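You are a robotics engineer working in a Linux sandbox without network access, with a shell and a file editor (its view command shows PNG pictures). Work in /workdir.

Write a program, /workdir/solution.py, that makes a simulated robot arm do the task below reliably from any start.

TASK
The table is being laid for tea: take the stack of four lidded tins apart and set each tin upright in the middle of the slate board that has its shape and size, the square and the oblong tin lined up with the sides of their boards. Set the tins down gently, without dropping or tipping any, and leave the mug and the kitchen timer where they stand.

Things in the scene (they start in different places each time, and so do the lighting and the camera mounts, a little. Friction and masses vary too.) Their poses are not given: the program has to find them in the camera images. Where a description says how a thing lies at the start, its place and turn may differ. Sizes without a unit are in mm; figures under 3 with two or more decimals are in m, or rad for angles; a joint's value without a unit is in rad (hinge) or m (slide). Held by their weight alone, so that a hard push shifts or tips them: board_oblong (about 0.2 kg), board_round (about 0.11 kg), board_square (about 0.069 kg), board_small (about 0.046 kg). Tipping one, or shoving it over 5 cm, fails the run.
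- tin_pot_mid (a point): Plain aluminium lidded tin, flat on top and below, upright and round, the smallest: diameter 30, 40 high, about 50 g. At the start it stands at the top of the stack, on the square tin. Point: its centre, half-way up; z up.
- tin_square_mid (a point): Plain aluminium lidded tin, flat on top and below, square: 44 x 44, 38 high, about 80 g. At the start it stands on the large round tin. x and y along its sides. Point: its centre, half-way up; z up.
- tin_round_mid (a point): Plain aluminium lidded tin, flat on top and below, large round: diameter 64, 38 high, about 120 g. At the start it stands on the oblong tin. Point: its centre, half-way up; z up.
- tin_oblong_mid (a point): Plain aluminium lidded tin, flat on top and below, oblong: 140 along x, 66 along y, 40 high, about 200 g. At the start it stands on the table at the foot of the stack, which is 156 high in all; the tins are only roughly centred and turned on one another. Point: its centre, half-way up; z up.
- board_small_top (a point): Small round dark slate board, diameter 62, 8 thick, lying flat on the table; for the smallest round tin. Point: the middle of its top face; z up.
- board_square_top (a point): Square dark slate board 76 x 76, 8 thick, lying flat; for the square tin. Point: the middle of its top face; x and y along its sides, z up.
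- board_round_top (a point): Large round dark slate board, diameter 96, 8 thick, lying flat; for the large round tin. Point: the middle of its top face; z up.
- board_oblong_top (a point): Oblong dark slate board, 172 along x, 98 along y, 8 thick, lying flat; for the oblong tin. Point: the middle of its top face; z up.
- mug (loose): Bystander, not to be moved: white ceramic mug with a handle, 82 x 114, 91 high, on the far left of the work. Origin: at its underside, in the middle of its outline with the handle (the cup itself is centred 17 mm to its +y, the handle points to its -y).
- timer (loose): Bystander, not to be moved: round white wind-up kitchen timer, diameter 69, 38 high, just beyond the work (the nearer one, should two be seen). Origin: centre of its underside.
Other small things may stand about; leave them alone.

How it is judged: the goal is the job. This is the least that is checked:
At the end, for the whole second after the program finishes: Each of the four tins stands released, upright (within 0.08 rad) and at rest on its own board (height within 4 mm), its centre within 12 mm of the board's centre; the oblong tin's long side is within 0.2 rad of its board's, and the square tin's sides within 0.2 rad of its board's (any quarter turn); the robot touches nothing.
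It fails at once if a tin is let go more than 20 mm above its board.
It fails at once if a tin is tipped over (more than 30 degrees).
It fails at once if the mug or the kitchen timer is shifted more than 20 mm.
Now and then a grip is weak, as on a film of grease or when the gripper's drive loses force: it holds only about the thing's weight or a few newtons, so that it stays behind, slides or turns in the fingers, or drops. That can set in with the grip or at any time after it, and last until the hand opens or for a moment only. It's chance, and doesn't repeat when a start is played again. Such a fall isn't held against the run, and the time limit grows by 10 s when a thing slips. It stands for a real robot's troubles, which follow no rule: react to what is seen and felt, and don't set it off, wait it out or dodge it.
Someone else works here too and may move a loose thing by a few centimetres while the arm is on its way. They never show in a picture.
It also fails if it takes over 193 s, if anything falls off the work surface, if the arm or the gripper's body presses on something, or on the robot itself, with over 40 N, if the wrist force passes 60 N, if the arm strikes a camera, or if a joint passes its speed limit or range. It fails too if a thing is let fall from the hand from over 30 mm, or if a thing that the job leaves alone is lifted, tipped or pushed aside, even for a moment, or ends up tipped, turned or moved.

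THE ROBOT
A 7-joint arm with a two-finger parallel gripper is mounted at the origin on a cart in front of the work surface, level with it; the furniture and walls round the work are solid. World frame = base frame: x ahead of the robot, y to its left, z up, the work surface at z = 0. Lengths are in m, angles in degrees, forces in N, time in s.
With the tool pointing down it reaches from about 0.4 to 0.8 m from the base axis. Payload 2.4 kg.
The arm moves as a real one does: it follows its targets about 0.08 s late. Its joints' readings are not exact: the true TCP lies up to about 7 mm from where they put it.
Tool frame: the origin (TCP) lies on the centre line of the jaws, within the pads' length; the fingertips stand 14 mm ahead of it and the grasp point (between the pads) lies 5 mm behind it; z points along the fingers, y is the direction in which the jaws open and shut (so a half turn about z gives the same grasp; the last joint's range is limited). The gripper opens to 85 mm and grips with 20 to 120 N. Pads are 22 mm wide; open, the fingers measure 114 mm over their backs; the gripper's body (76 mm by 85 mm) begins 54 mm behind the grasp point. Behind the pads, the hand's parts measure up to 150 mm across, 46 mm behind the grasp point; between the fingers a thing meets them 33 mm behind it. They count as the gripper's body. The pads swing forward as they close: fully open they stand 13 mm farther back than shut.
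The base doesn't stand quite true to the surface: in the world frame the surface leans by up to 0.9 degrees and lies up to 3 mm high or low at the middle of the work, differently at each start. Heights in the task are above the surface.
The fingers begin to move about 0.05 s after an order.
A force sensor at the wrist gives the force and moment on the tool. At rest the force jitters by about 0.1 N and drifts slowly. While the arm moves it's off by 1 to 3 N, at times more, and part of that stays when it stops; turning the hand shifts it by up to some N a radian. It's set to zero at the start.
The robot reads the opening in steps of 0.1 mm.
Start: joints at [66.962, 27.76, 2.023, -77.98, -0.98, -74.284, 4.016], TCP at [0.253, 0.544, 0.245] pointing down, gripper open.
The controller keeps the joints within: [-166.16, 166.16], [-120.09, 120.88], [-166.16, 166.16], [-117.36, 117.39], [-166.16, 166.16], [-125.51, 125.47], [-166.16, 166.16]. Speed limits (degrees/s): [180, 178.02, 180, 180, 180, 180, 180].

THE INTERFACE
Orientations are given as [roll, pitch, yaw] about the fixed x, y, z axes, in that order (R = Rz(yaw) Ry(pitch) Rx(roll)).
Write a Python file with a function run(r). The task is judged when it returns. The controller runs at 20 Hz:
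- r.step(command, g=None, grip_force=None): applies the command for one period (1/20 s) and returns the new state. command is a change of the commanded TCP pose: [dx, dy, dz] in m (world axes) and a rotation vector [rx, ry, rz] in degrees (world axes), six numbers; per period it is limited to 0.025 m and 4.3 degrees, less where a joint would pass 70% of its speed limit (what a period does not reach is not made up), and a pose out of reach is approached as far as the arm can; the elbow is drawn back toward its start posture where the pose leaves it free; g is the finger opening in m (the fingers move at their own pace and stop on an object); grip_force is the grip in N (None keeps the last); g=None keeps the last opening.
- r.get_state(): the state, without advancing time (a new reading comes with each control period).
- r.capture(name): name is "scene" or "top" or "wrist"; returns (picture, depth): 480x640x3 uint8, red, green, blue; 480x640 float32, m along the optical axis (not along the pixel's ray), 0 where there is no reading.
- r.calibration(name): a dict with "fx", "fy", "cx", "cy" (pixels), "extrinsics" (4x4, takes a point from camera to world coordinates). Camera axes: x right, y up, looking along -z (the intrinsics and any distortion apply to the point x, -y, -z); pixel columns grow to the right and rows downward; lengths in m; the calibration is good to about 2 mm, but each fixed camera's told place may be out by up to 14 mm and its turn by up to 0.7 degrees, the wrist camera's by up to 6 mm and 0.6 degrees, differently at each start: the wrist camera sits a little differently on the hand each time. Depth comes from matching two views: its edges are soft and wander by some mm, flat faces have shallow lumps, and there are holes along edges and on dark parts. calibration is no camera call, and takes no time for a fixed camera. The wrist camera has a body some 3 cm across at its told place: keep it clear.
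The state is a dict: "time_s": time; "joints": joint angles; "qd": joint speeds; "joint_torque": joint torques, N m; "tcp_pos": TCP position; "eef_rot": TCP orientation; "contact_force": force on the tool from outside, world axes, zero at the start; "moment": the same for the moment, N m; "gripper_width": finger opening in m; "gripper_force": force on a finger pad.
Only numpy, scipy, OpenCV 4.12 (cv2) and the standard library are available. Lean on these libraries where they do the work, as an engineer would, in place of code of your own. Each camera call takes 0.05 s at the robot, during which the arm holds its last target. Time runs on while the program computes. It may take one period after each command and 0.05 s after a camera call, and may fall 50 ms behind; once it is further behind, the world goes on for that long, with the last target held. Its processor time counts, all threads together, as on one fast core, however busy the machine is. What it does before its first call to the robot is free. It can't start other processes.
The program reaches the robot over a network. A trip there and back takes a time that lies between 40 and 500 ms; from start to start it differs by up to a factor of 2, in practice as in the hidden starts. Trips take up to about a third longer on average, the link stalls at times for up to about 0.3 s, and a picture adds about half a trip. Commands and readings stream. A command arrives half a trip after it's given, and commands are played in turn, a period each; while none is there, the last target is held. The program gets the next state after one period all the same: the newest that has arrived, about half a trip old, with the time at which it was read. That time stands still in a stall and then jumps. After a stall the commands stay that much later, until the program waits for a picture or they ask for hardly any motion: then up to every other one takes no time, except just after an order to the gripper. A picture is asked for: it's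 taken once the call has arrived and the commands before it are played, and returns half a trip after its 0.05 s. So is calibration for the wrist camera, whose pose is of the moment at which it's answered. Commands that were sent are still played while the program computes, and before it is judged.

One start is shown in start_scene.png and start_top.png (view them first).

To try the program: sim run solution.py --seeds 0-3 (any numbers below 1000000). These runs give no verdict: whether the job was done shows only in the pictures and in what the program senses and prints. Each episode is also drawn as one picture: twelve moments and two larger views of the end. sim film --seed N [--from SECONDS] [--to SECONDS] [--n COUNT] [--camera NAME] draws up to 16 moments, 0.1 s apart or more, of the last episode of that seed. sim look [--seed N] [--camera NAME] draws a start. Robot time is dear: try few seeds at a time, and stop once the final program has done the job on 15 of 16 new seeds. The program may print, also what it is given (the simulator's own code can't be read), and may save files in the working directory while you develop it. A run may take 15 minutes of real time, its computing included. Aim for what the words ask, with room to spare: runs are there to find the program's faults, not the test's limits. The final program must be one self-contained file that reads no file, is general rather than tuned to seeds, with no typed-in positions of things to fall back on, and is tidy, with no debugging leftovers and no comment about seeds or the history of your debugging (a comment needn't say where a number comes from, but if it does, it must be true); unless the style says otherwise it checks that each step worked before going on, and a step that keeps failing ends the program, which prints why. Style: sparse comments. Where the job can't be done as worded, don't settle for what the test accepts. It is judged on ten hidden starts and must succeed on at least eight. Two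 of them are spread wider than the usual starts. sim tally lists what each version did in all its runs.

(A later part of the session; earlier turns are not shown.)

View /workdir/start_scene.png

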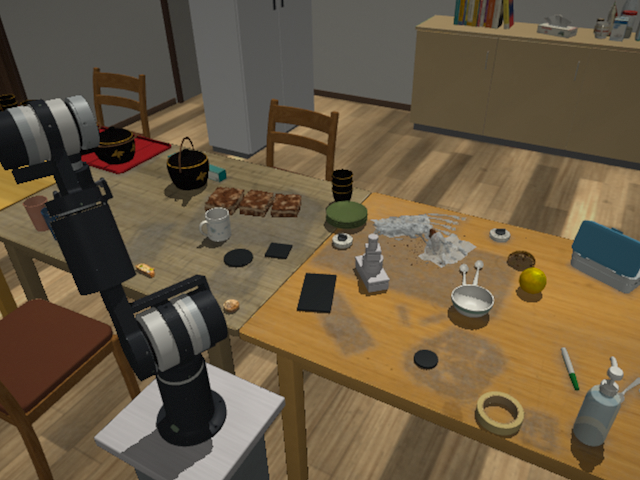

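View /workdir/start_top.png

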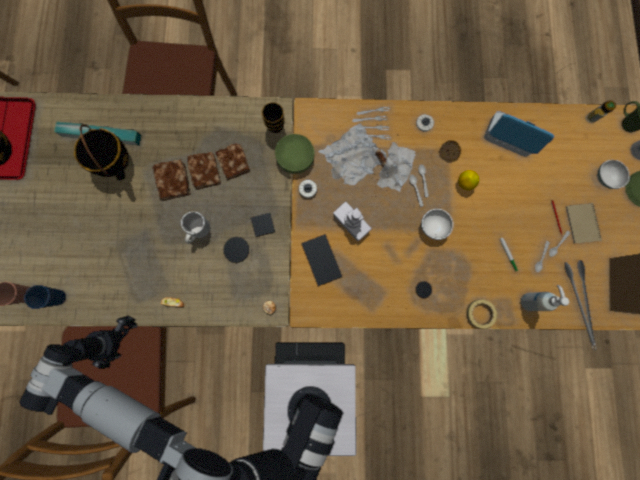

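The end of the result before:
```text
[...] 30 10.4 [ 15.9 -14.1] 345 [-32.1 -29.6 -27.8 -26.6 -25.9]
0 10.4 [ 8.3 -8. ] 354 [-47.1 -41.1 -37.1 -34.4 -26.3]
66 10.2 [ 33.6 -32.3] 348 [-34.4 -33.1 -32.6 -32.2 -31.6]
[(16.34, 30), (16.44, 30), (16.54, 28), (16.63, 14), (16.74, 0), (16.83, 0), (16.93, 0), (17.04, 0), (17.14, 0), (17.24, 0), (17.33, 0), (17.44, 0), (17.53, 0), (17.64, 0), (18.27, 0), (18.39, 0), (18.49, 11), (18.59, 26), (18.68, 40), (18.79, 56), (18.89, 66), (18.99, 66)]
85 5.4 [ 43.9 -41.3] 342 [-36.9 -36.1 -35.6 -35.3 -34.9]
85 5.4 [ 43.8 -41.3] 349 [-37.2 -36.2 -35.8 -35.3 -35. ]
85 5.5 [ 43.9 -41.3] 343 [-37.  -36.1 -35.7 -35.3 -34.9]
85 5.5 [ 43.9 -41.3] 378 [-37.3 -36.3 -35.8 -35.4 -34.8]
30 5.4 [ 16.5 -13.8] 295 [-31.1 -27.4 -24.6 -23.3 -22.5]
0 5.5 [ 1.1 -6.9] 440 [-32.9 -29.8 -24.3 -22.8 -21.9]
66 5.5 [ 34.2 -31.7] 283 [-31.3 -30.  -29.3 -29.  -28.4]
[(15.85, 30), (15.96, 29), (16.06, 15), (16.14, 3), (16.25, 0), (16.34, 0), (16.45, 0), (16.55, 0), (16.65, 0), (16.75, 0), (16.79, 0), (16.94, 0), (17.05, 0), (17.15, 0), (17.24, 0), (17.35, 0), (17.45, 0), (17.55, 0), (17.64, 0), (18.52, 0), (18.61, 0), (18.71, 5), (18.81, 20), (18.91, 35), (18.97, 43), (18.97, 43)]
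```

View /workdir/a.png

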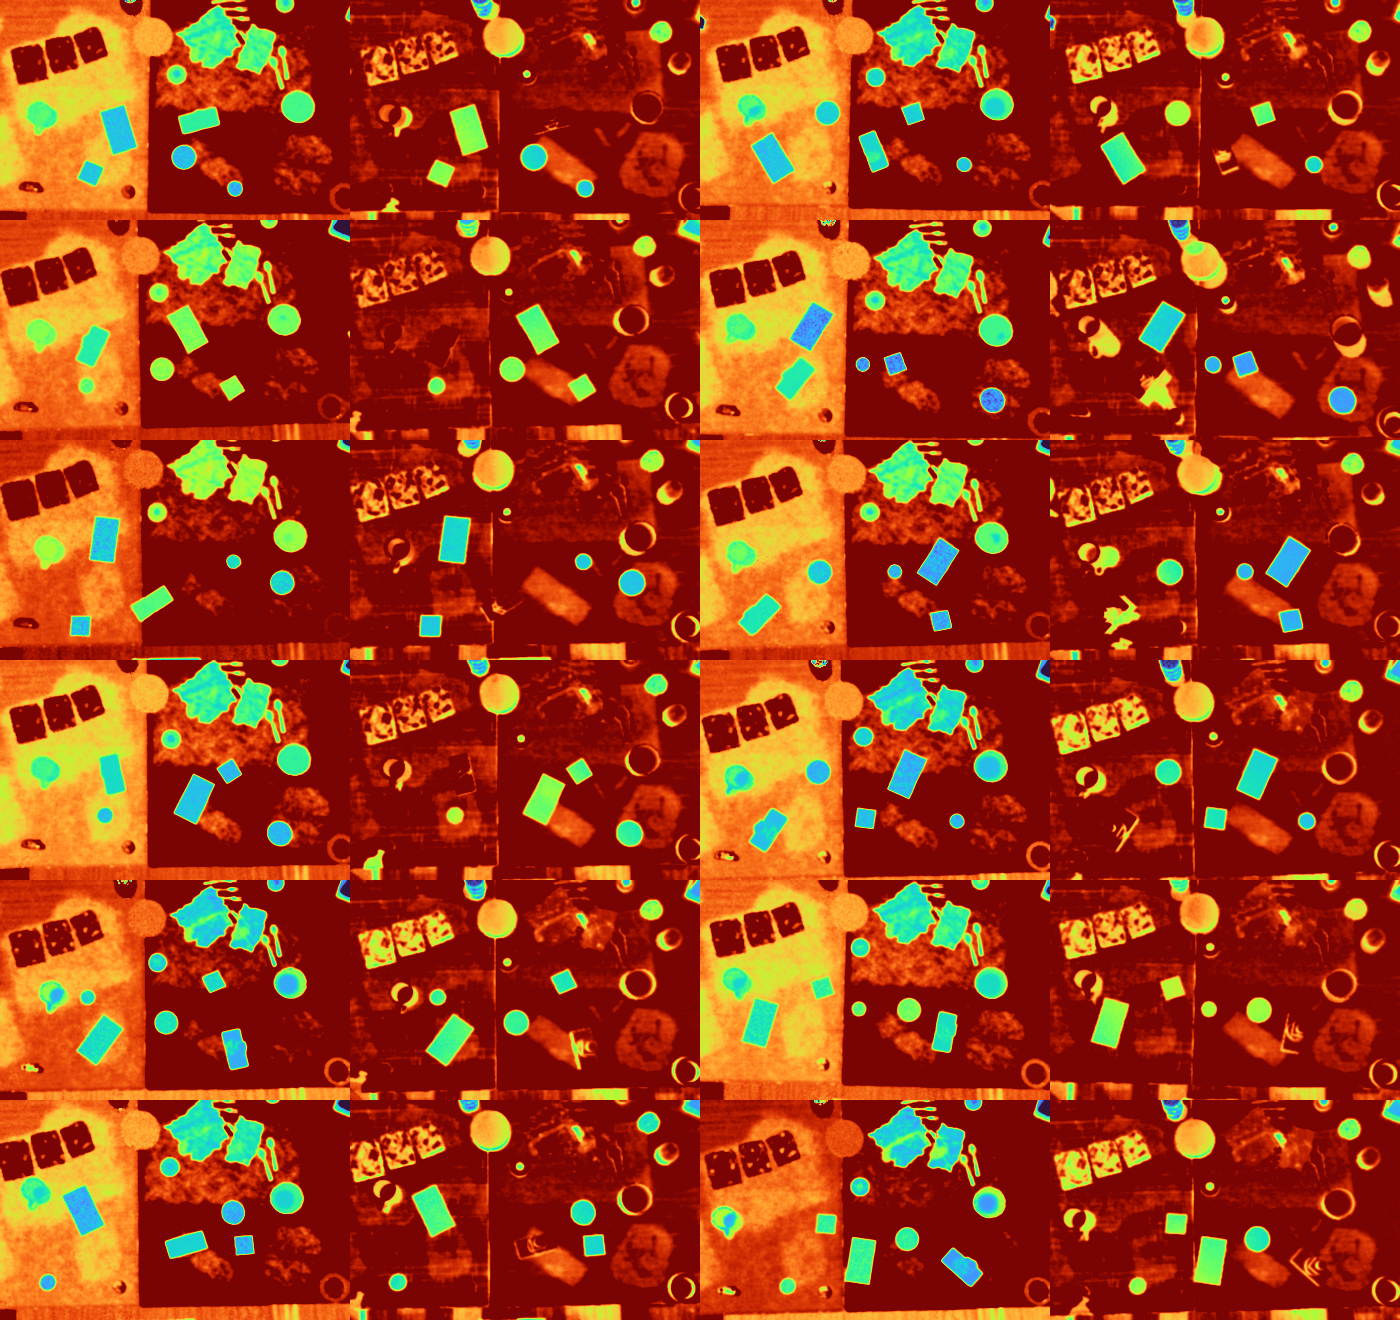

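```bash
cd /workdir; cat > solution.py <<'E'
"""Take the stack of four tins apart and set each tin on its slate board.

The top camera gives the rough layout. Every grasp and set-down is measured with the wrist
camera's depth, and the tin is checked in the hand and again on its board.
"""
from dataclasses import dataclass

import cv2
import numpy as np
from scipy import ndimage, optimize
from scipy.spatial.transform import Rotation

PERIOD = 0.05
TIME_LIMIT = 193.0
UP = np.array([0.0, 0.0, 1.0])
OPEN = 0.085
GRIP_FORCE = 40.0
PAD_FRONT = 0.011
PAD_HEEL = -0.037           # tool z of the pads' rear end with the hand open
GRASP_DEPTH = 0.016         # TCP below the lid
BOARD_THICKNESS = 0.008
CARRY_GAP = 0.045           # a carried tin's underside above the table
WRIST_TURN = np.radians(135)
FREE_SPEED, CARRY_SPEED, NEAR_SPEED, TOUCH_SPEED = 0.30, 0.18, 0.07, 0.004
TURN_SPEED = np.radians(65)
ATTEMPTS = 5


class Stop(Exception):
    """The job cannot go on."""


class Retry(Exception):
    """This attempt at a tin failed; the hand is open and empty."""


@dataclass(frozen=True)
class Shape:
    length: float
    width: float
    period: float = 0.0     # the smallest turn that maps it onto itself; 0 if round

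    @property
    def radius(self):
        return np.hypot(self.length, self.width) / 2 if self.period else self.width / 2

    def distance(self, points, x=0.0, y=0.0, yaw=0.0):
        """Signed distance of 2D points from the outline, negative inside."""
        local = (points - (x, y)) @ turn(yaw)[:2, :2]
        if not self.period:
            return np.linalg.norm(local, axis=-1) - self.width / 2
        return (np.abs(local) - (self.length / 2, self.width / 2)).max(axis=-1)


@dataclass
class Face:
    """A flat, upward face in the world frame."""
    centre: np.ndarray
    normal: np.ndarray
    yaw: float = 0.0

    @property
    def axes(self):
        return lean(UP, self.normal).as_matrix() @ turn(self.yaw)


@dataclass
class Tin:
    name: str
    shape: Shape
    height: float
    board_shape: Shape
    lid: Face = None
    board: Face = None


def make_tins():
    """The tins from the top of the stack down."""
    return [Tin("small tin", Shape(0.030, 0.030), 0.040, Shape(0.062, 0.062)),
            Tin("square tin", Shape(0.044, 0.044, np.pi / 2), 0.038, Shape(0.076, 0.076, np.pi / 2)),
            Tin("round tin", Shape(0.064, 0.064), 0.038, Shape(0.096, 0.096)),
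            Tin("oblong tin", Shape(0.140, 0.066, np.pi), 0.040, Shape(0.172, 0.098, np.pi))]


# Geometry

def turn(yaw):
    c, s = np.cos(yaw), np.sin(yaw)
    return np.array([[c, -s, 0], [s, c, 0], [0, 0, 1]])


def wrap(angle, period=2 * np.pi):
    return (angle + period / 2) % period - period / 2 if period else 0.0


def lean(a, b):
    """The shortest rotation that takes direction a to b."""
    return Rotation.align_vectors([b], [a])[0]


def angle_between(a, b):
    return np.arccos(np.clip(a @ b, -1, 1))


def make_pose(position, yaw, tilt=(0.0, 0.0, 0.0)):
    """A hand pose: position, unwrapped yaw, and the tilt from straight down as a rotation vector."""
    return np.r_[position, yaw, tilt]


def orientation(pose):
    return Rotation.from_rotvec(pose[4:]) * Rotation.from_euler("xz", [np.pi, pose[3]])


def fit_plane(points):
    centre = points.mean(axis=0)
    normal = np.linalg.eigh(np.cov(points.T))[1][:, 0]
    return Face(centre, normal * np.sign(normal[2]))


def refine_plane(points, plane, tolerances):
    for tolerance in tolerances:
        near = np.abs((points - plane.centre) @ plane.normal) < tolerance
        if near.sum() > 10:
            plane = fit_plane(points[near])
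    return plane


def height_at(plane, xy):
    return plane.centre[2] - (xy[:2] - plane.centre[:2]) @ plane.normal[:2] / plane.normal[2]


# Vision

def grow(mask, cells):
    disc = cv2.getStructuringElement(cv2.MORPH_ELLIPSE, (2 * cells + 1,) * 2)
    return cv2.dilate(mask.astype(np.uint8), disc) > 0


def cell_centres(half, cell):
    ticks = np.arange(-half, half + 1) * cell
    return np.stack(np.meshgrid(ticks, ticks), axis=-1)


def match_outline(shape, on, off, cell):
    """Best placing of a shape that covers 'on' cells, avoids 'off' cells and has no 'on' cells
    round it. Returns the covered share of its area less penalties, and (x, y, yaw) from the
    middle of the grid."""
    rim = 0.008
    half = int((shape.radius + rim) / cell) + 1
    grid = cell_centres(half, cell)
    on, off = on.astype(np.float32), off.astype(np.float32)
    best = (-np.inf, None)
    for yaw in np.arange(0, shape.period, np.radians(4)) if shape.period else [0.0]:
        distance = shape.distance(grid, yaw=yaw)
        inside = (distance < -cell / 2).astype(np.float32)
        ring = ((distance > cell) & (distance < rim)).astype(np.float32)
        score = (cv2.matchTemplate(on, inside - 3 * ring, cv2.TM_CCORR)
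                 - cv2.matchTemplate(off, 3 * inside, cv2.TM_CCORR)) / inside.sum()
        _, top, _, where = cv2.minMaxLoc(score)
        if top > best[0]:
            best = (top, np.r_[(np.array(where) + half - on.shape[0] // 2) * cell, yaw])
    return best


class View:
    """A depth picture as world points, with the table's plane found in it."""

    def __init__(self, depth, lens, camera, stride, table_tolerance):
        depth = cv2.medianBlur(depth, 2 * stride + 1)[::stride, ::stride]
        self.lens = np.array([[lens["fx"], 0, lens["cx"]], [0, lens["fy"], lens["cy"]],
                              [0, 0, stride]]) / stride
        self.origin = camera[:3, 3]
        self.axes = camera[:3, :3] * (1, -1, -1)
        rows, columns = np.indices(depth.shape)
        rays = np.dstack([columns, rows, np.ones_like(rows)]) @ (self.axes @ np.linalg.inv(self.lens)).T
        self.points = self.origin + rays * depth[..., None]
        self.valid = depth > 0
        self.table = self.find_table(table_tolerance)
        self.height = (self.points - self.table.centre) @ self.table.normal

    def find_table(self, tolerance):
        """The level plane near z = 0 with the most points on it and few just under it."""
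        x, y, z = np.moveaxis(self.points, -1, 0)
        points = self.points[self.valid & (np.abs(z) < 0.03) & (x > 0.25) & (np.abs(y) < 0.7)]
        if len(points) < 300:
            raise Stop("the table is not in view")
        points = points[::max(1, len(points) // 3000)]
        a, b, c = points[np.random.default_rng(0).integers(len(points), size=(3, 150))]
        normals = np.cross(b - a, c - a)
        normals *= (np.sign(normals[:, 2]) / (np.linalg.norm(normals, axis=1) + 1e-12))[:, None]
        gap = points @ normals.T - np.sum(a * normals, axis=1)
        score = np.sum(np.abs(gap) < tolerance, axis=0) - 4 * np.sum(gap < -3 * tolerance, axis=0)
        best = np.argmax(np.where(normals[:, 2] > np.cos(np.radians(4)), score, -np.inf))
        return refine_plane(points, Face(a[best], normals[best]), [1.5 * tolerance] * 3)

    def level(self, xy, height):
        """The plane at a height above the table, centred at xy."""
        return Face(np.r_[xy[:2], height_at(self.table, xy) + height], self.table.normal)

    def rectify(self, masks, plane, half, cell):
        """Pixel masks redrawn on a square grid in a plane."""
        u, v = plane.axes[:, 0] * cell, plane.axes[:, 1] * cell
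        corner = plane.centre - half * (u + v) - self.origin
        warp = self.lens @ self.axes.T @ np.column_stack([u, v, corner])
        return [cv2.warpPerspective(mask.astype(np.float32), warp, (2 * half + 1,) * 2,
                                    flags=cv2.INTER_LINEAR | cv2.WARP_INVERSE_MAP) > 0.5 for mask in masks]

    def rough_fit(self, shape, on, off, plane, reach, cell):
        half = int((reach + shape.radius + 0.015) / cell)
        score, (x, y, yaw) = match_outline(shape, *self.rectify([on, off], plane, half, cell), cell)
        return score, Face(plane.centre + plane.axes @ (x, y, 0), plane.normal, yaw)


class Overview(View):
    """The top camera's picture of the whole work."""

    def __init__(self, picture, depth, calibration):
        super().__init__(depth, calibration, np.asarray(calibration["extrinsics"]), 1, 0.004)
        self.colour = cv2.GaussianBlur(picture.astype(np.float32), (0, 0), 0.7) + 1
        x, y, _ = np.moveaxis(self.points, -1, 0)
        self.arm = grow(self.valid & (self.height > 0.22), 6)
        self.work = self.valid & ~self.arm & (x > 0.25) & (np.hypot(x, y) < 0.92)

    def find_stack(self, foot, stack_height):
        """The lid of the bottom tin, and the top of the stack."""
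        peaks, count = ndimage.label(self.work & (np.abs(self.height - stack_height + 0.01) < 0.025))
        on = self.valid & (np.abs(self.height - foot.height) < 0.018)
        off = self.valid & (self.height < foot.height - 0.018)
        found = []
        for label in range(1, count + 1):
            xy = np.median(self.points[peaks == label], axis=0)
            score, lid = self.rough_fit(foot.shape, on, off, self.level(xy, foot.height), 0.02, 0.003)
            found.append((score, lid, self.level(xy, stack_height)))
        if not found or max(f[0] for f in found) < 0.05:
            raise Stop("the stack of tins is not in the top picture")
        return max(found, key=lambda f: f[0])[1:]

    def find_boards(self, tins, white_at):
        """Boards are low, darker than their surroundings, and as colourless as the aluminium."""
        red, _, blue = np.moveaxis(self.colour, -1, 0)
        warmth = (red - blue) / self.colour.sum(axis=-1)
        aluminium = self.valid & (np.linalg.norm(self.points - white_at, axis=-1) < 0.06) & (self.height > 0.025)
        dark = red < 0.88 * cv2.medianBlur(np.minimum(red, 255).astype(np.uint8), 81)
        raised = self.valid & (np.abs(self.height) > 0.025)
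        slate = dark & (warmth < np.median(warmth[aluminium]) + 0.05) & ~raised
        middle = self.level(np.array([0.55, 0.0]), BOARD_THICKNESS)
        blobs, _ = ndimage.label(cv2.morphologyEx(slate.astype(np.uint8), cv2.MORPH_OPEN, np.ones((3, 3))))
        scores, faces = [], []
        for label in np.flatnonzero(np.bincount(blobs.ravel()) > 80)[1:]:
            points = self.points[(blobs == label) & self.work]
            if len(points) < 20:
                continue
            plane = self.level(np.median(points, axis=0), BOARD_THICKNESS)
            fits = [self.rough_fit(t.board_shape, slate, ~slate & ~raised, plane, 0.03, 0.003) for t in tins]
            scores.append([f[0] for f in fits])
            faces.append([f[1] for f in fits])
        if len(faces) < len(tins):
            raise Stop("fewer than four boards are in the top picture")
        for blob, index in zip(*optimize.linear_sum_assignment(np.maximum(scores, 0), maximize=True)):
            if scores[blob][index] <= 0:
                raise Stop(f"the {tins[index].name}'s board is not in the top picture")
            tins[index].board = faces[blob][index]

    def obstacles(self, foot):
        """x, y and height of what stands on the table, the stack left out."""
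        x, y, _ = np.moveaxis(self.points, -1, 0)
        mask = self.valid & ~self.arm & (self.height > 0.018) & (x > 0.25) & (np.hypot(x, y) < 1.05)
        mask = cv2.morphologyEx(mask.astype(np.uint8), cv2.MORPH_OPEN, np.ones((2, 2))) > 0
        tops = ndimage.maximum_filter(np.where(mask, self.height, 0), 3)
        points = np.dstack([x, y, tops])[::2, ::2][mask[::2, ::2]]
        return points[foot.shape.distance(points[:, :2], *foot.lid.centre[:2], foot.lid.yaw) > 0.025]


class CloseView(View):
    """The wrist camera's picture, with the hand masked out."""

    def __init__(self, depth, lens, mount, tool, opening):
        super().__init__(depth, lens, tool @ mount, 2, 0.0015)
        x, y, z = np.moveaxis((self.points - tool[:3, 3]) @ tool[:3, :3], -1, 0)
        hand = ((np.abs(x) < 0.02) & (np.abs(y) > opening / 2 - 0.002) & (z < 0.016)) | (z < -0.036)
        self.hand = grow(hand & self.valid, 3)
        self.valid &= ~self.hand

    def fit_outline(self, shape, plane, tolerance, reach):
        """Find a shape in a plane, within reach of the plane's centre; parts of it may be hidden."""
        gap = (self.points - plane.centre) @ plane.normal
        masks = [self.valid & (np.abs(gap) <= tolerance), self.valid & (gap < -tolerance),
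                 self.hand | (self.valid & (gap > tolerance))]
        score, rough = self.rough_fit(shape, masks[0], masks[1], plane, reach, 0.002)
        if score < 0.03:
            return None
        plane = Face(rough.centre, plane.normal)
        half = int(shape.radius / 0.001) + 15
        on, off, hidden = self.rectify(masks, plane, half, 0.001)
        grid = cell_centres(half, 0.001)
        border = (on & grow(~on, 1) & grow(off, 3)) | (off & grow(~off, 1) & grow(on, 3))
        near = np.abs(shape.distance(grid, yaw=rough.yaw)) < 0.007
        edges = grid[border & near & ~grow(hidden, 3)]
        if len(edges) < 50:
            return None

        def unpack(p):
            return p[0] / 1000, p[1] / 1000, rough.yaw + (p[2] / 1000 / shape.radius if shape.period else 0)

        fit = optimize.least_squares(lambda p: 1000 * shape.distance(edges, *unpack(p)),
                                     np.full(3 if shape.period else 2, 0.1), loss="soft_l1")
        distance = shape.distance(grid, *unpack(fit.x))
        wrong = np.sum(off & (distance < -0.003)) + np.sum(on & (distance > 0.003) & (distance < 0.008))
        pinned = np.linalg.svd(fit.jac, compute_uv=False)[-1] > 2.5
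        if not pinned or np.median(np.abs(fit.fun)) > 1.8 or wrong > 0.1 * np.sum(on & (distance < 0)):
            return None
        x, y, yaw = unpack(fit.x)
        return Face(plane.centre + plane.axes @ (x, y, 0), plane.normal, yaw)

    def find_board(self, tin, reach=0.07):
        return self.fit_outline(tin.board_shape, self.level(tin.board.centre, BOARD_THICKNESS), 0.004, reach)

    def flat_patches(self, near, reach):
        """Planes of the flat, roughly level patches that stand clear of the table, nearest first."""
        smooth = cv2.GaussianBlur(self.points.astype(np.float32), (0, 0), 1.5)
        normals = np.cross(np.gradient(smooth, axis=0), np.gradient(smooth, axis=1))
        level = np.abs(normals[..., 2]) > np.cos(np.radians(40)) * np.linalg.norm(normals, axis=-1)
        close = np.linalg.norm(self.points[..., :2] - near[:2], axis=-1) < reach
        labels, _ = ndimage.label(level & close & ~grow(~self.valid, 2) & (self.height > 0.022))
        patches = [self.points[labels == k] for k in np.flatnonzero(np.bincount(labels.ravel()) > 60)[1:]]
        planes = [refine_plane(p, fit_plane(p), (0.002, 0.001)) for p in patches]
        return sorted(planes, key=lambda plane: np.linalg.norm(plane.centre - near))

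    def find_lid(self, tin, near, reach):
        for plane in self.flat_patches(near, reach + tin.shape.radius)[:8]:
            lid = self.fit_outline(tin.shape, plane, 0.003, tin.shape.radius)
            if lid and np.linalg.norm(lid.centre[:2] - near[:2]) < reach:
                return lid
        return None


def mount_error(depth, lens, mount):
    """How far the open pads appear from their true place in the tool frame."""
    rows, columns = np.nonzero(depth)
    rays = np.column_stack([(columns - lens["cx"]) / lens["fx"], (lens["cy"] - rows) / lens["fy"],
                            -np.ones(len(rows))])
    points = rays * depth[rows, columns, None] @ mount[:3, :3].T + mount[:3, 3]
    x, y, z = points[points[:, 2] < 0.02].T
    pads = (np.abs(np.abs(y) - OPEN / 2) < 0.009) & (z > -0.025) & (z < -0.005)
    if pads.sum() < 200:
        return None
    front = np.percentile(x[pads], 90)
    inner = pads & (x < front - 0.004) & (x > front - 0.018)
    sides = [y[inner & (y > 0)], y[inner & (y < 0)]]
    if min(map(len, sides)) < 50:
        return None
    middle = np.mean([np.median(side) for side in sides])
    heel = ((np.abs(np.abs(y - middle) - OPEN / 2 - 0.0035) < 0.002) & (np.abs(x - front + 0.005) < 0.003)
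            & (np.abs(z - PAD_HEEL) < 0.012))
    return np.array([front - PAD_FRONT, middle, np.median(z[heel]) - PAD_HEEL if heel.sum() > 40 else 0.0])


# Motion

class Arm:
    def __init__(self, robot):
        self.robot = robot
        self.state = robot.get_state()
        self.pose = make_pose(self.state["tcp_pos"], np.radians(self.state["eef_rot"][2]))
        self.opening = OPEN
        self.lens = robot.calibration("wrist")
        self.mount = np.linalg.inv(self.tool) @ self.lens["extrinsics"]

    @property
    def tool(self):
        frame = np.eye(4)
        frame[:3, :3] = Rotation.from_euler("xyz", self.state["eef_rot"], degrees=True).as_matrix()
        frame[:3, 3] = self.state["tcp_pos"]
        return frame

    @property
    def width(self):
        return self.state["gripper_width"]

    @property
    def force(self):
        return np.array(self.state["contact_force"])

    def step(self, pose):
        spin = (orientation(pose) * orientation(self.pose).inv()).as_rotvec(degrees=True)
        self.state = self.robot.step(np.r_[pose[:3] - self.pose[:3], spin], self.opening, GRIP_FORCE)
        self.pose = pose.copy()

    def wait(self, seconds, until=lambda: False):
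        """Hold still for at most this long on the robot's clock; says whether the condition came true."""
        end = self.state["time_s"] + seconds
        while self.state["time_s"] < end:
            self.step(self.pose)
            if until():
                return True
        return False

    def offset(self):
        """How far the arm reads from its target: a position and a rotation vector."""
        actual = Rotation.from_matrix(self.tool[:3, :3])
        return self.tool[:3, 3] - self.pose[:3], (actual * orientation(self.pose).inv()).as_rotvec()

    def settle(self):
        """Wait for rest at the target. If it is not reached, take on the pose the arm has."""
        def arrived():
            shift, spin = self.offset()
            return np.linalg.norm(shift) < 0.0025 and np.linalg.norm(spin) < 0.01 and np.abs(self.state["qd"]).max() < 1

        if self.wait(1.5, arrived):
            return True
        actual = Rotation.from_matrix(self.tool[:3, :3])
        tilt = lean(-UP, actual.apply(UP))
        yaw = (tilt.inv() * actual).as_euler("xyz")[2]
        self.pose = make_pose(self.tool[:3, 3], self.pose[3] + wrap(yaw - self.pose[3]), tilt.as_rotvec())
        return False

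    def follow(self, waypoints, speed, abort=lambda: False):
        """Move smoothly through the waypoints and come to rest; False if aborted."""
        path = np.vstack([self.pose, waypoints])
        legs = np.diff(path, axis=0)
        times = np.r_[0, np.cumsum(np.maximum(np.linalg.norm(legs[:, :3], axis=1) / speed,
                                              np.linalg.norm(legs[:, 3:], axis=1) / TURN_SPEED) + 1e-9)]
        ramp = 7 if speed > NEAR_SPEED else 5
        clock = np.arange(-ramp, np.ceil(times[-1] / PERIOD) + ramp + 1) * PERIOD
        poses = np.column_stack([np.interp(clock, times, column) for column in path.T])
        poses = ndimage.uniform_filter1d(poses, ramp, axis=0, mode="nearest")
        for pose in poses[ramp // 2 + 2:len(poses) - ramp // 2 - 1]:
            self.step(pose)
            if abort():
                self.settle()
                return False
        if not self.settle():
            self.follow_again(path[-1])
        return not abort()

    def follow_again(self, goal):
        start = self.pose
        if np.linalg.norm(goal[:3] - start[:3]) > 0.03:
            raise Stop(f"the arm does not reach {goal[:3].round(3)}")
        for pose in np.linspace(start, goal, 20)[1:]:
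            self.step(pose)
        self.settle()

    def shifted(self, offset):
        return self.pose + np.r_[offset, np.zeros(4)]

    def aim(self, position, yaw, tilt=(0.0, 0.0, 0.0)):
        """The target at which the arm will read this position, given its present sag."""
        return make_pose(position - self.offset()[0], yaw, tilt)

    def set_opening(self, opening):
        """Move the fingers and wait until they have stopped."""
        self.opening, start, widths = opening, self.width, {}

        def stopped():
            now = self.state["time_s"]
            widths[now] = self.width
            earlier = [w for t, w in widths.items() if t < now - 0.14]
            moved = abs(self.width - start) > 0.002 or abs(self.width - opening) < 0.002
            return moved and earlier and abs(self.width - earlier[-1]) < 0.0003

        self.wait(2.5, stopped)

    def depth(self):
        depth = self.robot.capture("wrist")[1]
        self.state = self.robot.get_state()
        return depth

    def look(self):
        return CloseView(self.depth(), self.lens, self.mount, self.tool, self.width)

    def calibrate(self):
        for _ in range(3):
            error = mount_error(self.depth(), self.lens, self.mount)
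            if error is not None and np.linalg.norm(error) < 0.012:
                self.mount[:3, 3] -= error
                return
        raise Stop("the wrist camera does not see the pads where they should be")


# The job

class Job:
    def __init__(self, robot):
        self.robot = robot
        self.arm = Arm(robot)
        self.tins = make_tins()
        self.clutter = None
        self.held = None

    def run(self):
        self.arm.calibrate()
        self.survey()
        for tin in self.tins:
            self.serve(tin)
        for tin in reversed(self.tins[:-1]):
            if self.time_left() > 8:
                self.serve(tin)
        self.arm.follow(self.arm.shifted(0.04 * UP), FREE_SPEED)

    def time_left(self):
        return TIME_LIMIT - self.arm.state["time_s"]

    def survey(self):
        """Find the layout from above, and register it to the arm on the top of the stack."""
        view = Overview(*self.robot.capture("top"), self.robot.calibration("top"))
        top, foot = self.tins[0], self.tins[-1]
        heights = np.cumsum([tin.height for tin in self.tins[::-1]])[::-1]
        foot.lid, peak = view.find_stack(foot, heights[0])
        view.find_boards(self.tins, foot.lid.centre)
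        self.clutter = view.obstacles(foot)
        for tin, height in zip(self.tins, heights):
            tin.lid = Face(np.r_[foot.lid.centre[:2], height], UP, foot.lid.yaw)
        self.travel(make_pose(top.lid.centre + 0.07 * UP, self.grasp_yaw(top)))
        close = self.arm.look()
        lid = close.find_lid(top, top.lid.centre, 0.08)
        if lid and np.linalg.norm(lid.centre[:2] - peak.centre[:2]) < 0.035:
            shift = np.r_[(lid.centre - peak.centre)[:2], 0]
            self.clutter += shift
            for tin in self.tins:
                tin.board.centre += shift
        for tin in self.tins:
            tin.board.centre[2] = height_at(close.table, lid.centre if lid else peak.centre) + BOARD_THICKNESS
            tin.lid.centre[:2] = (lid or peak).centre[:2]

    # Keeping clear

    def obstacles(self, but):
        """The clutter and the other tins as points (x, y, top)."""
        clouds = [self.clutter]
        for tin in self.tins:
            if tin is not but:
                grid = cell_centres(10, 0.008).reshape(-1, 2)
                grid = grid[tin.shape.distance(grid, yaw=tin.lid.yaw) < 0.005]
                clouds.append(np.c_[grid, np.zeros(len(grid))] + tin.lid.centre)
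        return np.vstack(clouds)

    def safe_height(self, pose, points, load, margin):
        """The lowest TCP height at which the hand and its load pass over these points."""
        jaw = (load.shape.width if load else OPEN) / 2
        # Middle in x, half sizes in x and y, underside above the TCP: fingers, links, body, camera.
        boxes = [(0, 0.014, jaw + 0.016, -0.014), (0, 0.02, 0.075, 0.025), (0, 0.045, 0.045, 0.055),
                 (self.arm.mount[0, 3], 0.025, 0.035, -self.arm.mount[2, 3] - 0.025)]
        if load:
            boxes.append((0, load.shape.length / 2, jaw, GRASP_DEPTH - load.height))
        x, y = ((points[:, :2] - pose[:2]) @ turn(pose[3])[:2, :2]).T
        return max(np.max(points[(np.abs(x - mid) < dx + margin) & (np.abs(y) < dy + margin), 2], initial=0) - under
                   for mid, dx, dy, under in boxes)

    def travel(self, goal):
        """Go to a pose over whatever is in the way. A tin is carried low and watched."""
        arm, load = self.arm, self.held
        count = int(np.linalg.norm(goal[:2] - arm.pose[:2]) / 0.01 + abs(goal[3] - arm.pose[3]) / 0.15) + 2
        path = np.linspace(arm.pose, goal, count)
        points = self.obstacles(load)
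        floor = CARRY_GAP + load.height - GRASP_DEPTH if load else path[:, 2]
        needed = np.maximum([self.safe_height(pose, points, load, 0.035) + 0.015 for pose in path], floor)
        needed[-1] = max(needed[-1], goal[2])
        along = np.linalg.norm(path[:, :2] - path[0, :2], axis=1)
        path[:, 2] = np.max(needed - np.abs(along - along[:, None]), axis=1)
        if load:
            path[:, 2] = np.maximum(path[:, 2], arm.pose[2] - 1.5 * along)
            return arm.follow(np.vstack([path, goal]), CARRY_SPEED, self.dropped)
        return arm.follow(np.vstack([path, goal]), FREE_SPEED)

    def yaw_options(self, tin, face, base, points):
        """The hand yaws that line up with a face, each with a cost for crowding and for wrist twist."""
        azimuth = np.arctan2(face.centre[1], face.centre[0])
        step = tin.shape.period or np.radians(15)
        yaws = azimuth + wrap(base - azimuth, step) + step * np.arange(-12, 13)
        yaws = yaws[np.abs(yaws - azimuth) < WRIST_TURN]
        z = face.centre[2] + (tin.height if face is tin.board else 0) - GRASP_DEPTH
        crowding = [sum(self.safe_height(make_pose(face.centre, yaw), points, None, margin) > z
                        for margin in (0.0, 0.012, 0.025, 0.04)) for yaw in yaws]
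        return yaws, 3 * np.array(crowding) + 0.3 * (yaws - azimuth) ** 2

    def grasp_yaw(self, tin):
        points = self.obstacles(tin)
        grasps, grasp_cost = self.yaw_options(tin, tin.lid, tin.lid.yaw, points)
        places, place_cost = self.yaw_options(tin, tin.board, tin.board.yaw, points)
        onward = np.min(place_cost + 0.5 * np.abs(places - grasps[:, None]), axis=1)
        return grasps[np.argmin(grasp_cost + onward + 0.5 * np.abs(grasps - self.arm.pose[3]))]

    def place_yaw(self, tin):
        yaws, cost = self.yaw_options(tin, tin.board, tin.board.yaw, self.obstacles(tin))
        return yaws[np.argmin(cost + 0.5 * np.abs(yaws - self.arm.pose[3]))]

    # One tin

    def serve(self, tin):
        """Look at the tin and move it, until it is seen standing in the middle of its board."""
        reason = ""
        for attempt in range(ATTEMPTS + 1):
            view = self.find_tin(tin)
            if self.in_place(tin, view):
                return
            if attempt == ATTEMPTS:
                break
            if self.time_left() < 15:
                raise Stop(f"no time is left to move the {tin.name}")
            try:
                self.pick(tin)
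                self.place(tin)
                reason = "it does not stand in the middle of its board"
            except Retry as failure:
                reason = str(failure)
                print(f"{tin.name}: {reason}")
        raise Stop(f"the {tin.name} failed {ATTEMPTS} times: {reason}")

    def find_tin(self, tin):
        """Look from above where the tin was last, then from higher up all round that place."""
        arm, near = self.arm, tin.lid.centre
        above = np.linalg.norm(near[:2] - arm.pose[:2]) < 0.03
        yaw = arm.pose[3] if above else self.grasp_yaw(tin)
        spots = [(near + 0.07 * UP, 0.07)]
        for dx, dy in ((0, 0), (0, 0.16), (0, -0.16), (0.14, 0), (-0.14, 0)):
            spots.append((within_reach(np.r_[near[:2] + (dx, dy), 0.24]), 0.22))
        for position, reach in spots:
            if np.linalg.norm(position - arm.pose[:3]) > 0.02 or yaw != arm.pose[3]:
                self.travel(make_pose(position, yaw))
            view = arm.look()
            lid = view.find_lid(tin, np.r_[position[:2], near[2]], reach)
            if lid:
                tin.lid = lid
                return view
        raise Stop(f"the {tin.name} is nowhere to be seen standing upright")

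    def in_place(self, tin, view):
        if np.linalg.norm(tin.lid.centre[:2] - tin.board.centre[:2]) > 0.08:
            return False
        tin.board = view.find_board(tin) or tin.board
        x, y, z = (tin.lid.centre - tin.board.centre) @ tin.board.axes
        twist = wrap(tin.lid.yaw - tin.board.yaw, tin.shape.period)
        print(f"{tin.name}: {1000 * np.hypot(x, y):.1f} mm from the middle of its board, "
              f"turned {np.degrees(twist):.1f} deg, height off by {1000 * (z - tin.height):.1f} mm")
        return (np.hypot(x, y) < 0.006 and abs(twist) < 0.08 and abs(z - tin.height) < 0.003
                and angle_between(tin.lid.normal, tin.board.normal) < 0.06)

    def pick(self, tin):
        arm = self.arm
        yaw = self.grasp_yaw(tin)
        for _ in range(4):
            hover = tin.lid.centre + 0.018 * tin.lid.normal
            if np.linalg.norm(hover[:2] - arm.pose[:2]) > 0.05:
                self.travel(make_pose(hover + 0.03 * UP, yaw))
            tilt = lean(UP, tin.lid.normal).as_rotvec()
            goal = arm.aim(hover, yaw, tilt)
            arm.follow([np.r_[goal[:2], max(arm.pose[2] - 0.025, goal[2]), goal[3:]], goal], CARRY_SPEED)
            lid = arm.look().find_lid(tin, tin.lid.centre, 0.06)
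            if not lid:
                raise Retry("it is no longer under the hand")
            moved, tin.lid = np.linalg.norm(lid.centre - tin.lid.centre), lid
            twist = wrap(lid.yaw - yaw, tin.shape.period)
            yaw += twist
            if moved < 0.008 and abs(twist) < 0.1:
                break
        else:
            raise Retry("it does not keep still")
        rest = arm.force
        path = [arm.aim(lid.centre + depth * lid.normal, yaw, tilt) for depth in (0.012, -GRASP_DEPTH)]
        if not arm.follow(path, NEAR_SPEED, lambda: np.linalg.norm(arm.force - rest) > 10):
            arm.follow(arm.shifted(0.05 * UP), NEAR_SPEED)
            raise Retry("the fingers met something on the way down")
        arm.set_opening(0.0)
        if abs(arm.width - tin.shape.width) > 0.004:
            width = arm.width
            self.release(tin)
            raise Retry(f"the fingers closed to {1000 * width:.0f} mm")
        self.held = tin
        seat = (lid.centre - arm.tool[:3, 3]) @ arm.tool[:3, :3]
        arm.follow(arm.shifted(0.016 * UP), NEAR_SPEED, self.dropped)
        raised = self.held_lid(arm.look())
        slid = np.linalg.norm((raised.centre - arm.tool[:3, 3]) @ arm.tool[:3, :3] - seat) if raised else np.inf
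        print("slid", slid, arm.width, arm.state["gripper_force"])
        if slid > 0.005:
            self.touch_down(raised.centre[2] - lid.centre[2] if raised else 0.0)
            self.release(tin)
            raise Retry("it slid in the fingers as it was lifted")

    def dropped(self):
        return self.arm.width < self.held.shape.width - 0.006

    def held_lid(self, view):
        """The lid of the tin in the hand, or None if it is not there. A dropped tin ends the attempt."""
        tin, arm = self.held, self.arm
        if self.dropped():
            self.held = None
            tin.lid = Face(np.r_[arm.pose[:2], arm.pose[2] - 0.02], UP, arm.pose[3])
            arm.follow(arm.shifted(0.05 * UP), NEAR_SPEED)
            arm.set_opening(OPEN)
            raise Retry("it dropped from the fingers")
        return view.find_lid(tin, arm.tool[:3, 3] + GRASP_DEPTH * UP, 0.04)

    def place(self, tin):
        arm = self.arm
        yaw = self.place_yaw(tin)
        hover = (CARRY_GAP - BOARD_THICKNESS + tin.height - GRASP_DEPTH) * UP
        # The tin hides part of the board, so other viewpoints are tried in turn.
        for dx, dy, dz in ((-0.03, 0, 0), (-0.07, 0, 0.05), (0, 0.09, 0.08), (0, -0.09, 0.08), (0.03, 0, 0.12)):
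            self.travel(make_pose(within_reach(tin.board.centre + hover + turn(yaw) @ (dx, dy, dz)), yaw))
            view = arm.look()
            lid, board = self.held_lid(view), view.find_board(tin)
            if lid and board:
                break
        else:
            raise Stop(f"the {tin.name} and its board cannot be seen together")
        for _ in range(4):
            tin.board = board
            goal = self.seating_pose(tin, lid, 0.012)
            if np.linalg.norm(goal[:2] - arm.pose[:2]) > 0.045:
                self.travel(goal + np.r_[0.03 * UP, np.zeros(4)])
            arm.follow([np.r_[goal[:2], max(arm.pose[2] - 0.015, goal[2]), goal[3:]], goal], 0.1, self.dropped)
            view = arm.look()
            lid, board = self.held_lid(view), view.find_board(tin)
            print("hover", lid is not None, board is not None)
            if not lid:
                raise Stop(f"the {tin.name} cannot be seen in the hand")
            board = board or tin.board
            if np.linalg.norm(lid.centre[:2] - board.centre[:2]) < 0.008:
                break
        tin.board = board
        arm.follow(self.seating_pose(tin, lid, 0.003), NEAR_SPEED)
        self.touch_down(0.003)
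        tin.lid = Face(board.centre + tin.height * board.normal, board.normal, board.yaw)
        self.release(tin)

    def seating_pose(self, tin, lid, gap):
        """The hand pose that holds the tin, as it now sits in the hand, square over its board."""
        arm, board = self.arm, tin.board
        twist = wrap(board.yaw - lid.yaw, tin.shape.period)
        spin = Rotation.from_rotvec(twist * board.normal) * lean(lid.normal, board.normal)
        position = board.centre + (tin.height + gap) * board.normal + spin.apply(arm.tool[:3, 3] - lid.centre)
        tilt = spin * Rotation.from_rotvec(arm.pose[4:]) * Rotation.from_rotvec(-twist * UP)
        return arm.aim(position, arm.pose[3] + twist, tilt.as_rotvec())

    def touch_down(self, gap):
        """Lower the tin by about this gap, creeping until the wrist feels it stand."""
        arm = self.arm
        if gap > 0.004:
            arm.follow(arm.shifted((0.003 - gap) * UP), NEAR_SPEED)
            gap = 0.003
        rest = arm.force[2]
        log = []
        for _ in range(int((max(gap, 0) + 0.004) / (TOUCH_SPEED * PERIOD))):
            arm.step(arm.shifted(-TOUCH_SPEED * PERIOD * UP))
            log.append(round(arm.force[2] - rest, 1))
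            if arm.force[2] - rest > 2.0:
                break
        for _ in range(10):
            arm.step(arm.pose)
            log.append(round(arm.force[2] - rest, 1))
        print("touch", *log)

    def release(self, tin):
        arm = self.arm
        self.held = None
        arm.set_opening(min(OPEN, tin.shape.width + 0.02))
        if arm.width < tin.shape.width + 0.008:
            raise Stop("the hand does not open")
        arm.follow(arm.shifted((0.07 + GRASP_DEPTH) * UP), CARRY_SPEED)
        arm.set_opening(OPEN)


def within_reach(position):
    radius = np.linalg.norm(position[:2])
    return np.r_[position[:2] * np.clip(radius, 0.37, 0.8) / radius, position[2]]


def run(r):
    try:
        Job(r).run()
        print("done: all four tins were seen in the middle of their boards")
    except Stop as failure:
        print(f"stopped: {failure}")
E
cat > dev.py <<'E'
import sys,pickle,time,traceback,numpy as np
sys.path.insert(0,'/workdir')
import solution as S
class W:
    def __init__(s,r): s.r=r; s.log=[]; s.caps=[]
    def step(s,*a,**k):
        st=s.r.step(*a,**k); s.log.append(st); return st
    def get_state(s): return s.r.get_state()
    def calibration(s,n):
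        c=s.r.calibration(n); s.caps.append(('cal',n,c)); return c
    def capture(s,n):
        o=s.r.capture(n); s.caps.append(('cap',n,o,s.r.get_state())); return o
def run(r):
    w=W(r); import builtins
    S.print=lambda *a: builtins.print('%.1f'%r.get_state()['time_s'],*a)
    try: S.run(w)
    except Exception: print(traceback.format_exc())
    nm='/workdir/d/r_%d.pkl'%(time.time()*100%1e8); print(nm)
    pickle.dump((w.log,w.caps),open(nm,'wb'))
E
cat > t.py <<'E'
import pickle,glob,time,numpy as np,solution as S
np.set_printoptions(precision=4,suppress=True)
from scipy.spatial.transform import Rotation as Ro
for f in sorted(glob.glob('d/[pq]_*')):
    o=pickle.load(open(f,'rb')); t=time.process_time()
    (im,d),c=o['top']; v=S.Overview(im,d,c); T=S.make_tins(); T[-1].lid,pk=v.find_stack(T[-1],.156); v.find_boards(T,T[-1].lid.centre)
    print(f,T[-1].lid,pk.centre,len(v.obstacles(T[-1])),time.process_time()-t)
    for x in T: print('  ',x.board.centre,x.board.yaw)
    for im,d,c,s in o.get('w',[]):
        tool=np.eye(4);tool[:3,:3]=Ro.from_euler('xyz',s['eef_rot'],degrees=True).as_matrix();tool[:3,3]=s['tcp_pos']
        m=np.linalg.inv(tool)@c['extrinsics']
        if s['gripper_width']>.08: e=S.mount_error(d,c,m)
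        m[:3,3]-=e; t=time.process_time()
        cv=S.CloseView(d,c,m,tool,s['gripper_width']); print(e,time.process_time()-t)
        for x in T:
            t=time.process_time();l=cv.find_lid(x,pk.centre,.07);b=cv.find_board(x); print('    ',x.name,l and (l.centre,l.normal,round(l.yaw,3)),b and (b.centre,round(b.yaw,3)),round(time.process_time()-t,2))
E
OMP_NUM_THREADS=1 python3 t.py
```

```text
d/p_1799214067207.pkl Face(centre=array([0.4205, 0.0635, 0.0328]), normal=array([ 0.015 , -0.0068,  0.9999]), yaw=np.float64(2.0943951023931953)) [0.4205 0.0665 0.1488] 2884 0.904793982
   [ 0.565  -0.2383 -0.0034] 0.0
   [0.3449 0.3229 0.0037] 1.53588974175501
   [ 0.4867 -0.416  -0.0035] 0.0
   [ 0.6604  0.2386 -0.0016] 3.001966313430247
d/p_1799214067540.pkl Face(centre=array([ 0.6146, -0.1014,  0.0435]), normal=array([ 0.0038, -0.0079,  1.    ]), yaw=np.float64(1.8151424220741028)) [ 0.6086 -0.0984  0.1595] 2816 0.760680697
   [ 0.3684 -0.2307  0.0114] 0.0
   [0.4295 0.2897 0.0153] 1.1868238913561442
   [ 0.4833 -0.0487  0.0124] 0.0
   [0.5864 0.1932 0.0139] 0.2792526803190927
d/q_199.pkl Face(centre=array([0.6186, 0.1951, 0.0434]), normal=array([-0.0116,  0.0062,  0.9999]), yaw=np.float64(0.2792526803190927)) [0.6156 0.2011 0.1593] 2814 0.5887883609999998
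   [0.4685 0.228  0.0094] 0.0
   [ 0.6264 -0.2375  0.0141] 0.4886921905584123
   [ 0.3946 -0.4129  0.0125] 0.0
   [ 0.5233 -0.1054  0.0121] 2.652900463031381
[-0.0008  0.0009 -0.0021] 0.008971011000000306
     small tin (array([0.6158, 0.2167, 0.1526]), array([-0.0039, -0.0114,  0.9999]), np.float64(0.0)) (array([0.466 , 0.2453, 0.004 ]), np.float64(0.0)) 0.02
     square tin (array([0.6154, 0.2156, 0.1127]), array([-0.0002, -0.0107,  0.9999]), np.float64(0.572)) None 0.09
     round tin None None 0.03
     oblong tin (array([0.6152, 0.2168, 0.0367]), array([-0.0057, -0.013 ,  0.9999]), np.float64(0.23)) (array([ 0.5267, -0.0839,  0.001 ]), np.float64(2.679)) 0.58
[-0.0007  0.0008 -0.0021] 0.01042513300000003
     small tin (array([0.6161, 0.2159, 0.1525]), array([-0.0061, -0.0125,  0.9999]), np.float64(0.0)) (array([0.4666, 0.2445, 0.0039]), np.float64(0.0)) 0.02
     square tin (array([0.616 , 0.215 , 0.1125]), array([-0.0047, -0.0166,  0.9999]), np.float64(0.6)) None 0.08
     round tin (array([0.6148, 0.2162, 0.0757]), array([ 0.0244, -0.0435,  0.9988]), np.float64(0.0)) None 0.02
     oblong tin (array([0.6149, 0.2163, 0.0368]), array([-0.0023, -0.0127,  0.9999]), np.float64(0.223)) None 0.87
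[-0.0008  0.0008 -0.0021] 0.010851601999999794
     small tin (array([0.6153, 0.216 , 0.1527]), array([-0.0138, -0.0094,  0.9999]), np.float64(0.0)) (array([0.4663, 0.2434, 0.0041]), np.float64(0.0)) 0.02
     square tin (array([0.616 , 0.2136, 0.1128]), array([ 0.004 , -0.0036,  1.    ]), np.float64(0.566)) None 0.1
     round tin (array([0.6155, 0.2141, 0.0742]), array([-0.0312, -0.0022,  0.9995]), np.float64(0.0)) None 0.03
     oblong tin (array([0.6147, 0.2143, 0.0368]), array([-0.0038, -0.0031,  1.    ]), np.float64(0.237)) None 0.92
[-0.0007  0.0008 -0.0021] 0.014472806999999754
     small tin (array([0.616 , 0.2154, 0.1525]), array([-0.011 , -0.0169,  0.9998]), np.float64(0.0)) (array([0.4678, 0.2445, 0.0028]), np.float64(0.0)) 0.02
     square tin (array([0.6171, 0.2147, 0.1125]), array([-0.0105, -0.0151,  0.9998]), np.float64(0.555)) None 0.08
     round tin (array([0.6169, 0.2165, 0.074 ]), array([-0.0224,  0.0002,  0.9998]), np.float64(0.0)) None 0.02
     oblong tin (array([0.6161, 0.2158, 0.0369]), array([-0.0159, -0.0167,  0.9997]), np.float64(0.235)) None 0.7
[-0.0007  0.0008 -0.0021] 0.00869446000000007
     small tin (array([0.6156, 0.2161, 0.1527]), array([-0.0011, -0.0223,  0.9998]), np.float64(0.0)) (array([0.4661, 0.2448, 0.0044]), np.float64(0.0)) 0.02
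     square tin (array([0.6153, 0.2149, 0.113 ]), array([ 0.0011, -0.0204,  0.9998]), np.float64(0.581)) None 0.08
     round tin (array([0.6531, 0.2249, 0.0373]), array([ 0.0006, -0.0136,  0.9999]), np.float64(0.0)) None 0.02
     oblong tin (array([0.6151, 0.2169, 0.0372]), array([ 0.0006, -0.0136,  0.9999]), np.float64(0.222)) (array([ 0.5262, -0.0843,  0.0014]), np.float64(2.68)) 0.61
[-0.0007  0.0008 -0.0021] 0.010156212000000053
     small tin (array([0.6153, 0.2157, 0.1524]), array([ 0.0125, -0.0205,  0.9997]), np.float64(0.0)) (array([0.4655, 0.2449, 0.0038]), np.float64(0.0)) 0.02
     square tin (array([0.6156, 0.2142, 0.1124]), array([ 0.0002, -0.0129,  0.9999]), np.float64(0.565)) None 0.09
     round tin (array([0.6159, 0.2165, 0.0754]), array([-0.0261, -0.0286,  0.9993]), np.float64(0.0)) None 0.02
     oblong tin (array([0.6156, 0.2167, 0.0367]), array([-0.0058, -0.014 ,  0.9999]), np.float64(0.248)) (array([ 0.5256, -0.0854,  0.0015]), np.float64(2.679)) 0.71
[-0.0007  0.0008 -0.0021] 0.009492911000000603
     small tin None None 0.01
     square tin None (array([ 0.6269, -0.2181,  0.0029]), np.float64(0.555)) 0.03
     round tin None (array([ 0.397 , -0.3937, -0.0017]), np.float64(0.0)) 0.01
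     oblong tin None (array([ 0.513 , -0.0648,  0.0041]), np.float64(2.672)) 0.18
Traceback (most recent call last):
  File "/workdir/t.py", line 6, in <module>
    (im,d),c=o['top']; v=S.Overview(im,d,c); T=S.make_tins(); T[-1].lid,pk=v.find_stack(T[-1],.156); v.find_boards(T,T[-1].lid.centre)
                                                                                                     ~~~~~~~~~~~~~^^^^^^^^^^^^^^^^^^^^
  File "/workdir/solution.py", line 261, in find_boards
    raise Stop(f"the {tins[index].name}'s board is not in the top picture")
solution.Stop: the oblong tin's board is not in the top picture
```

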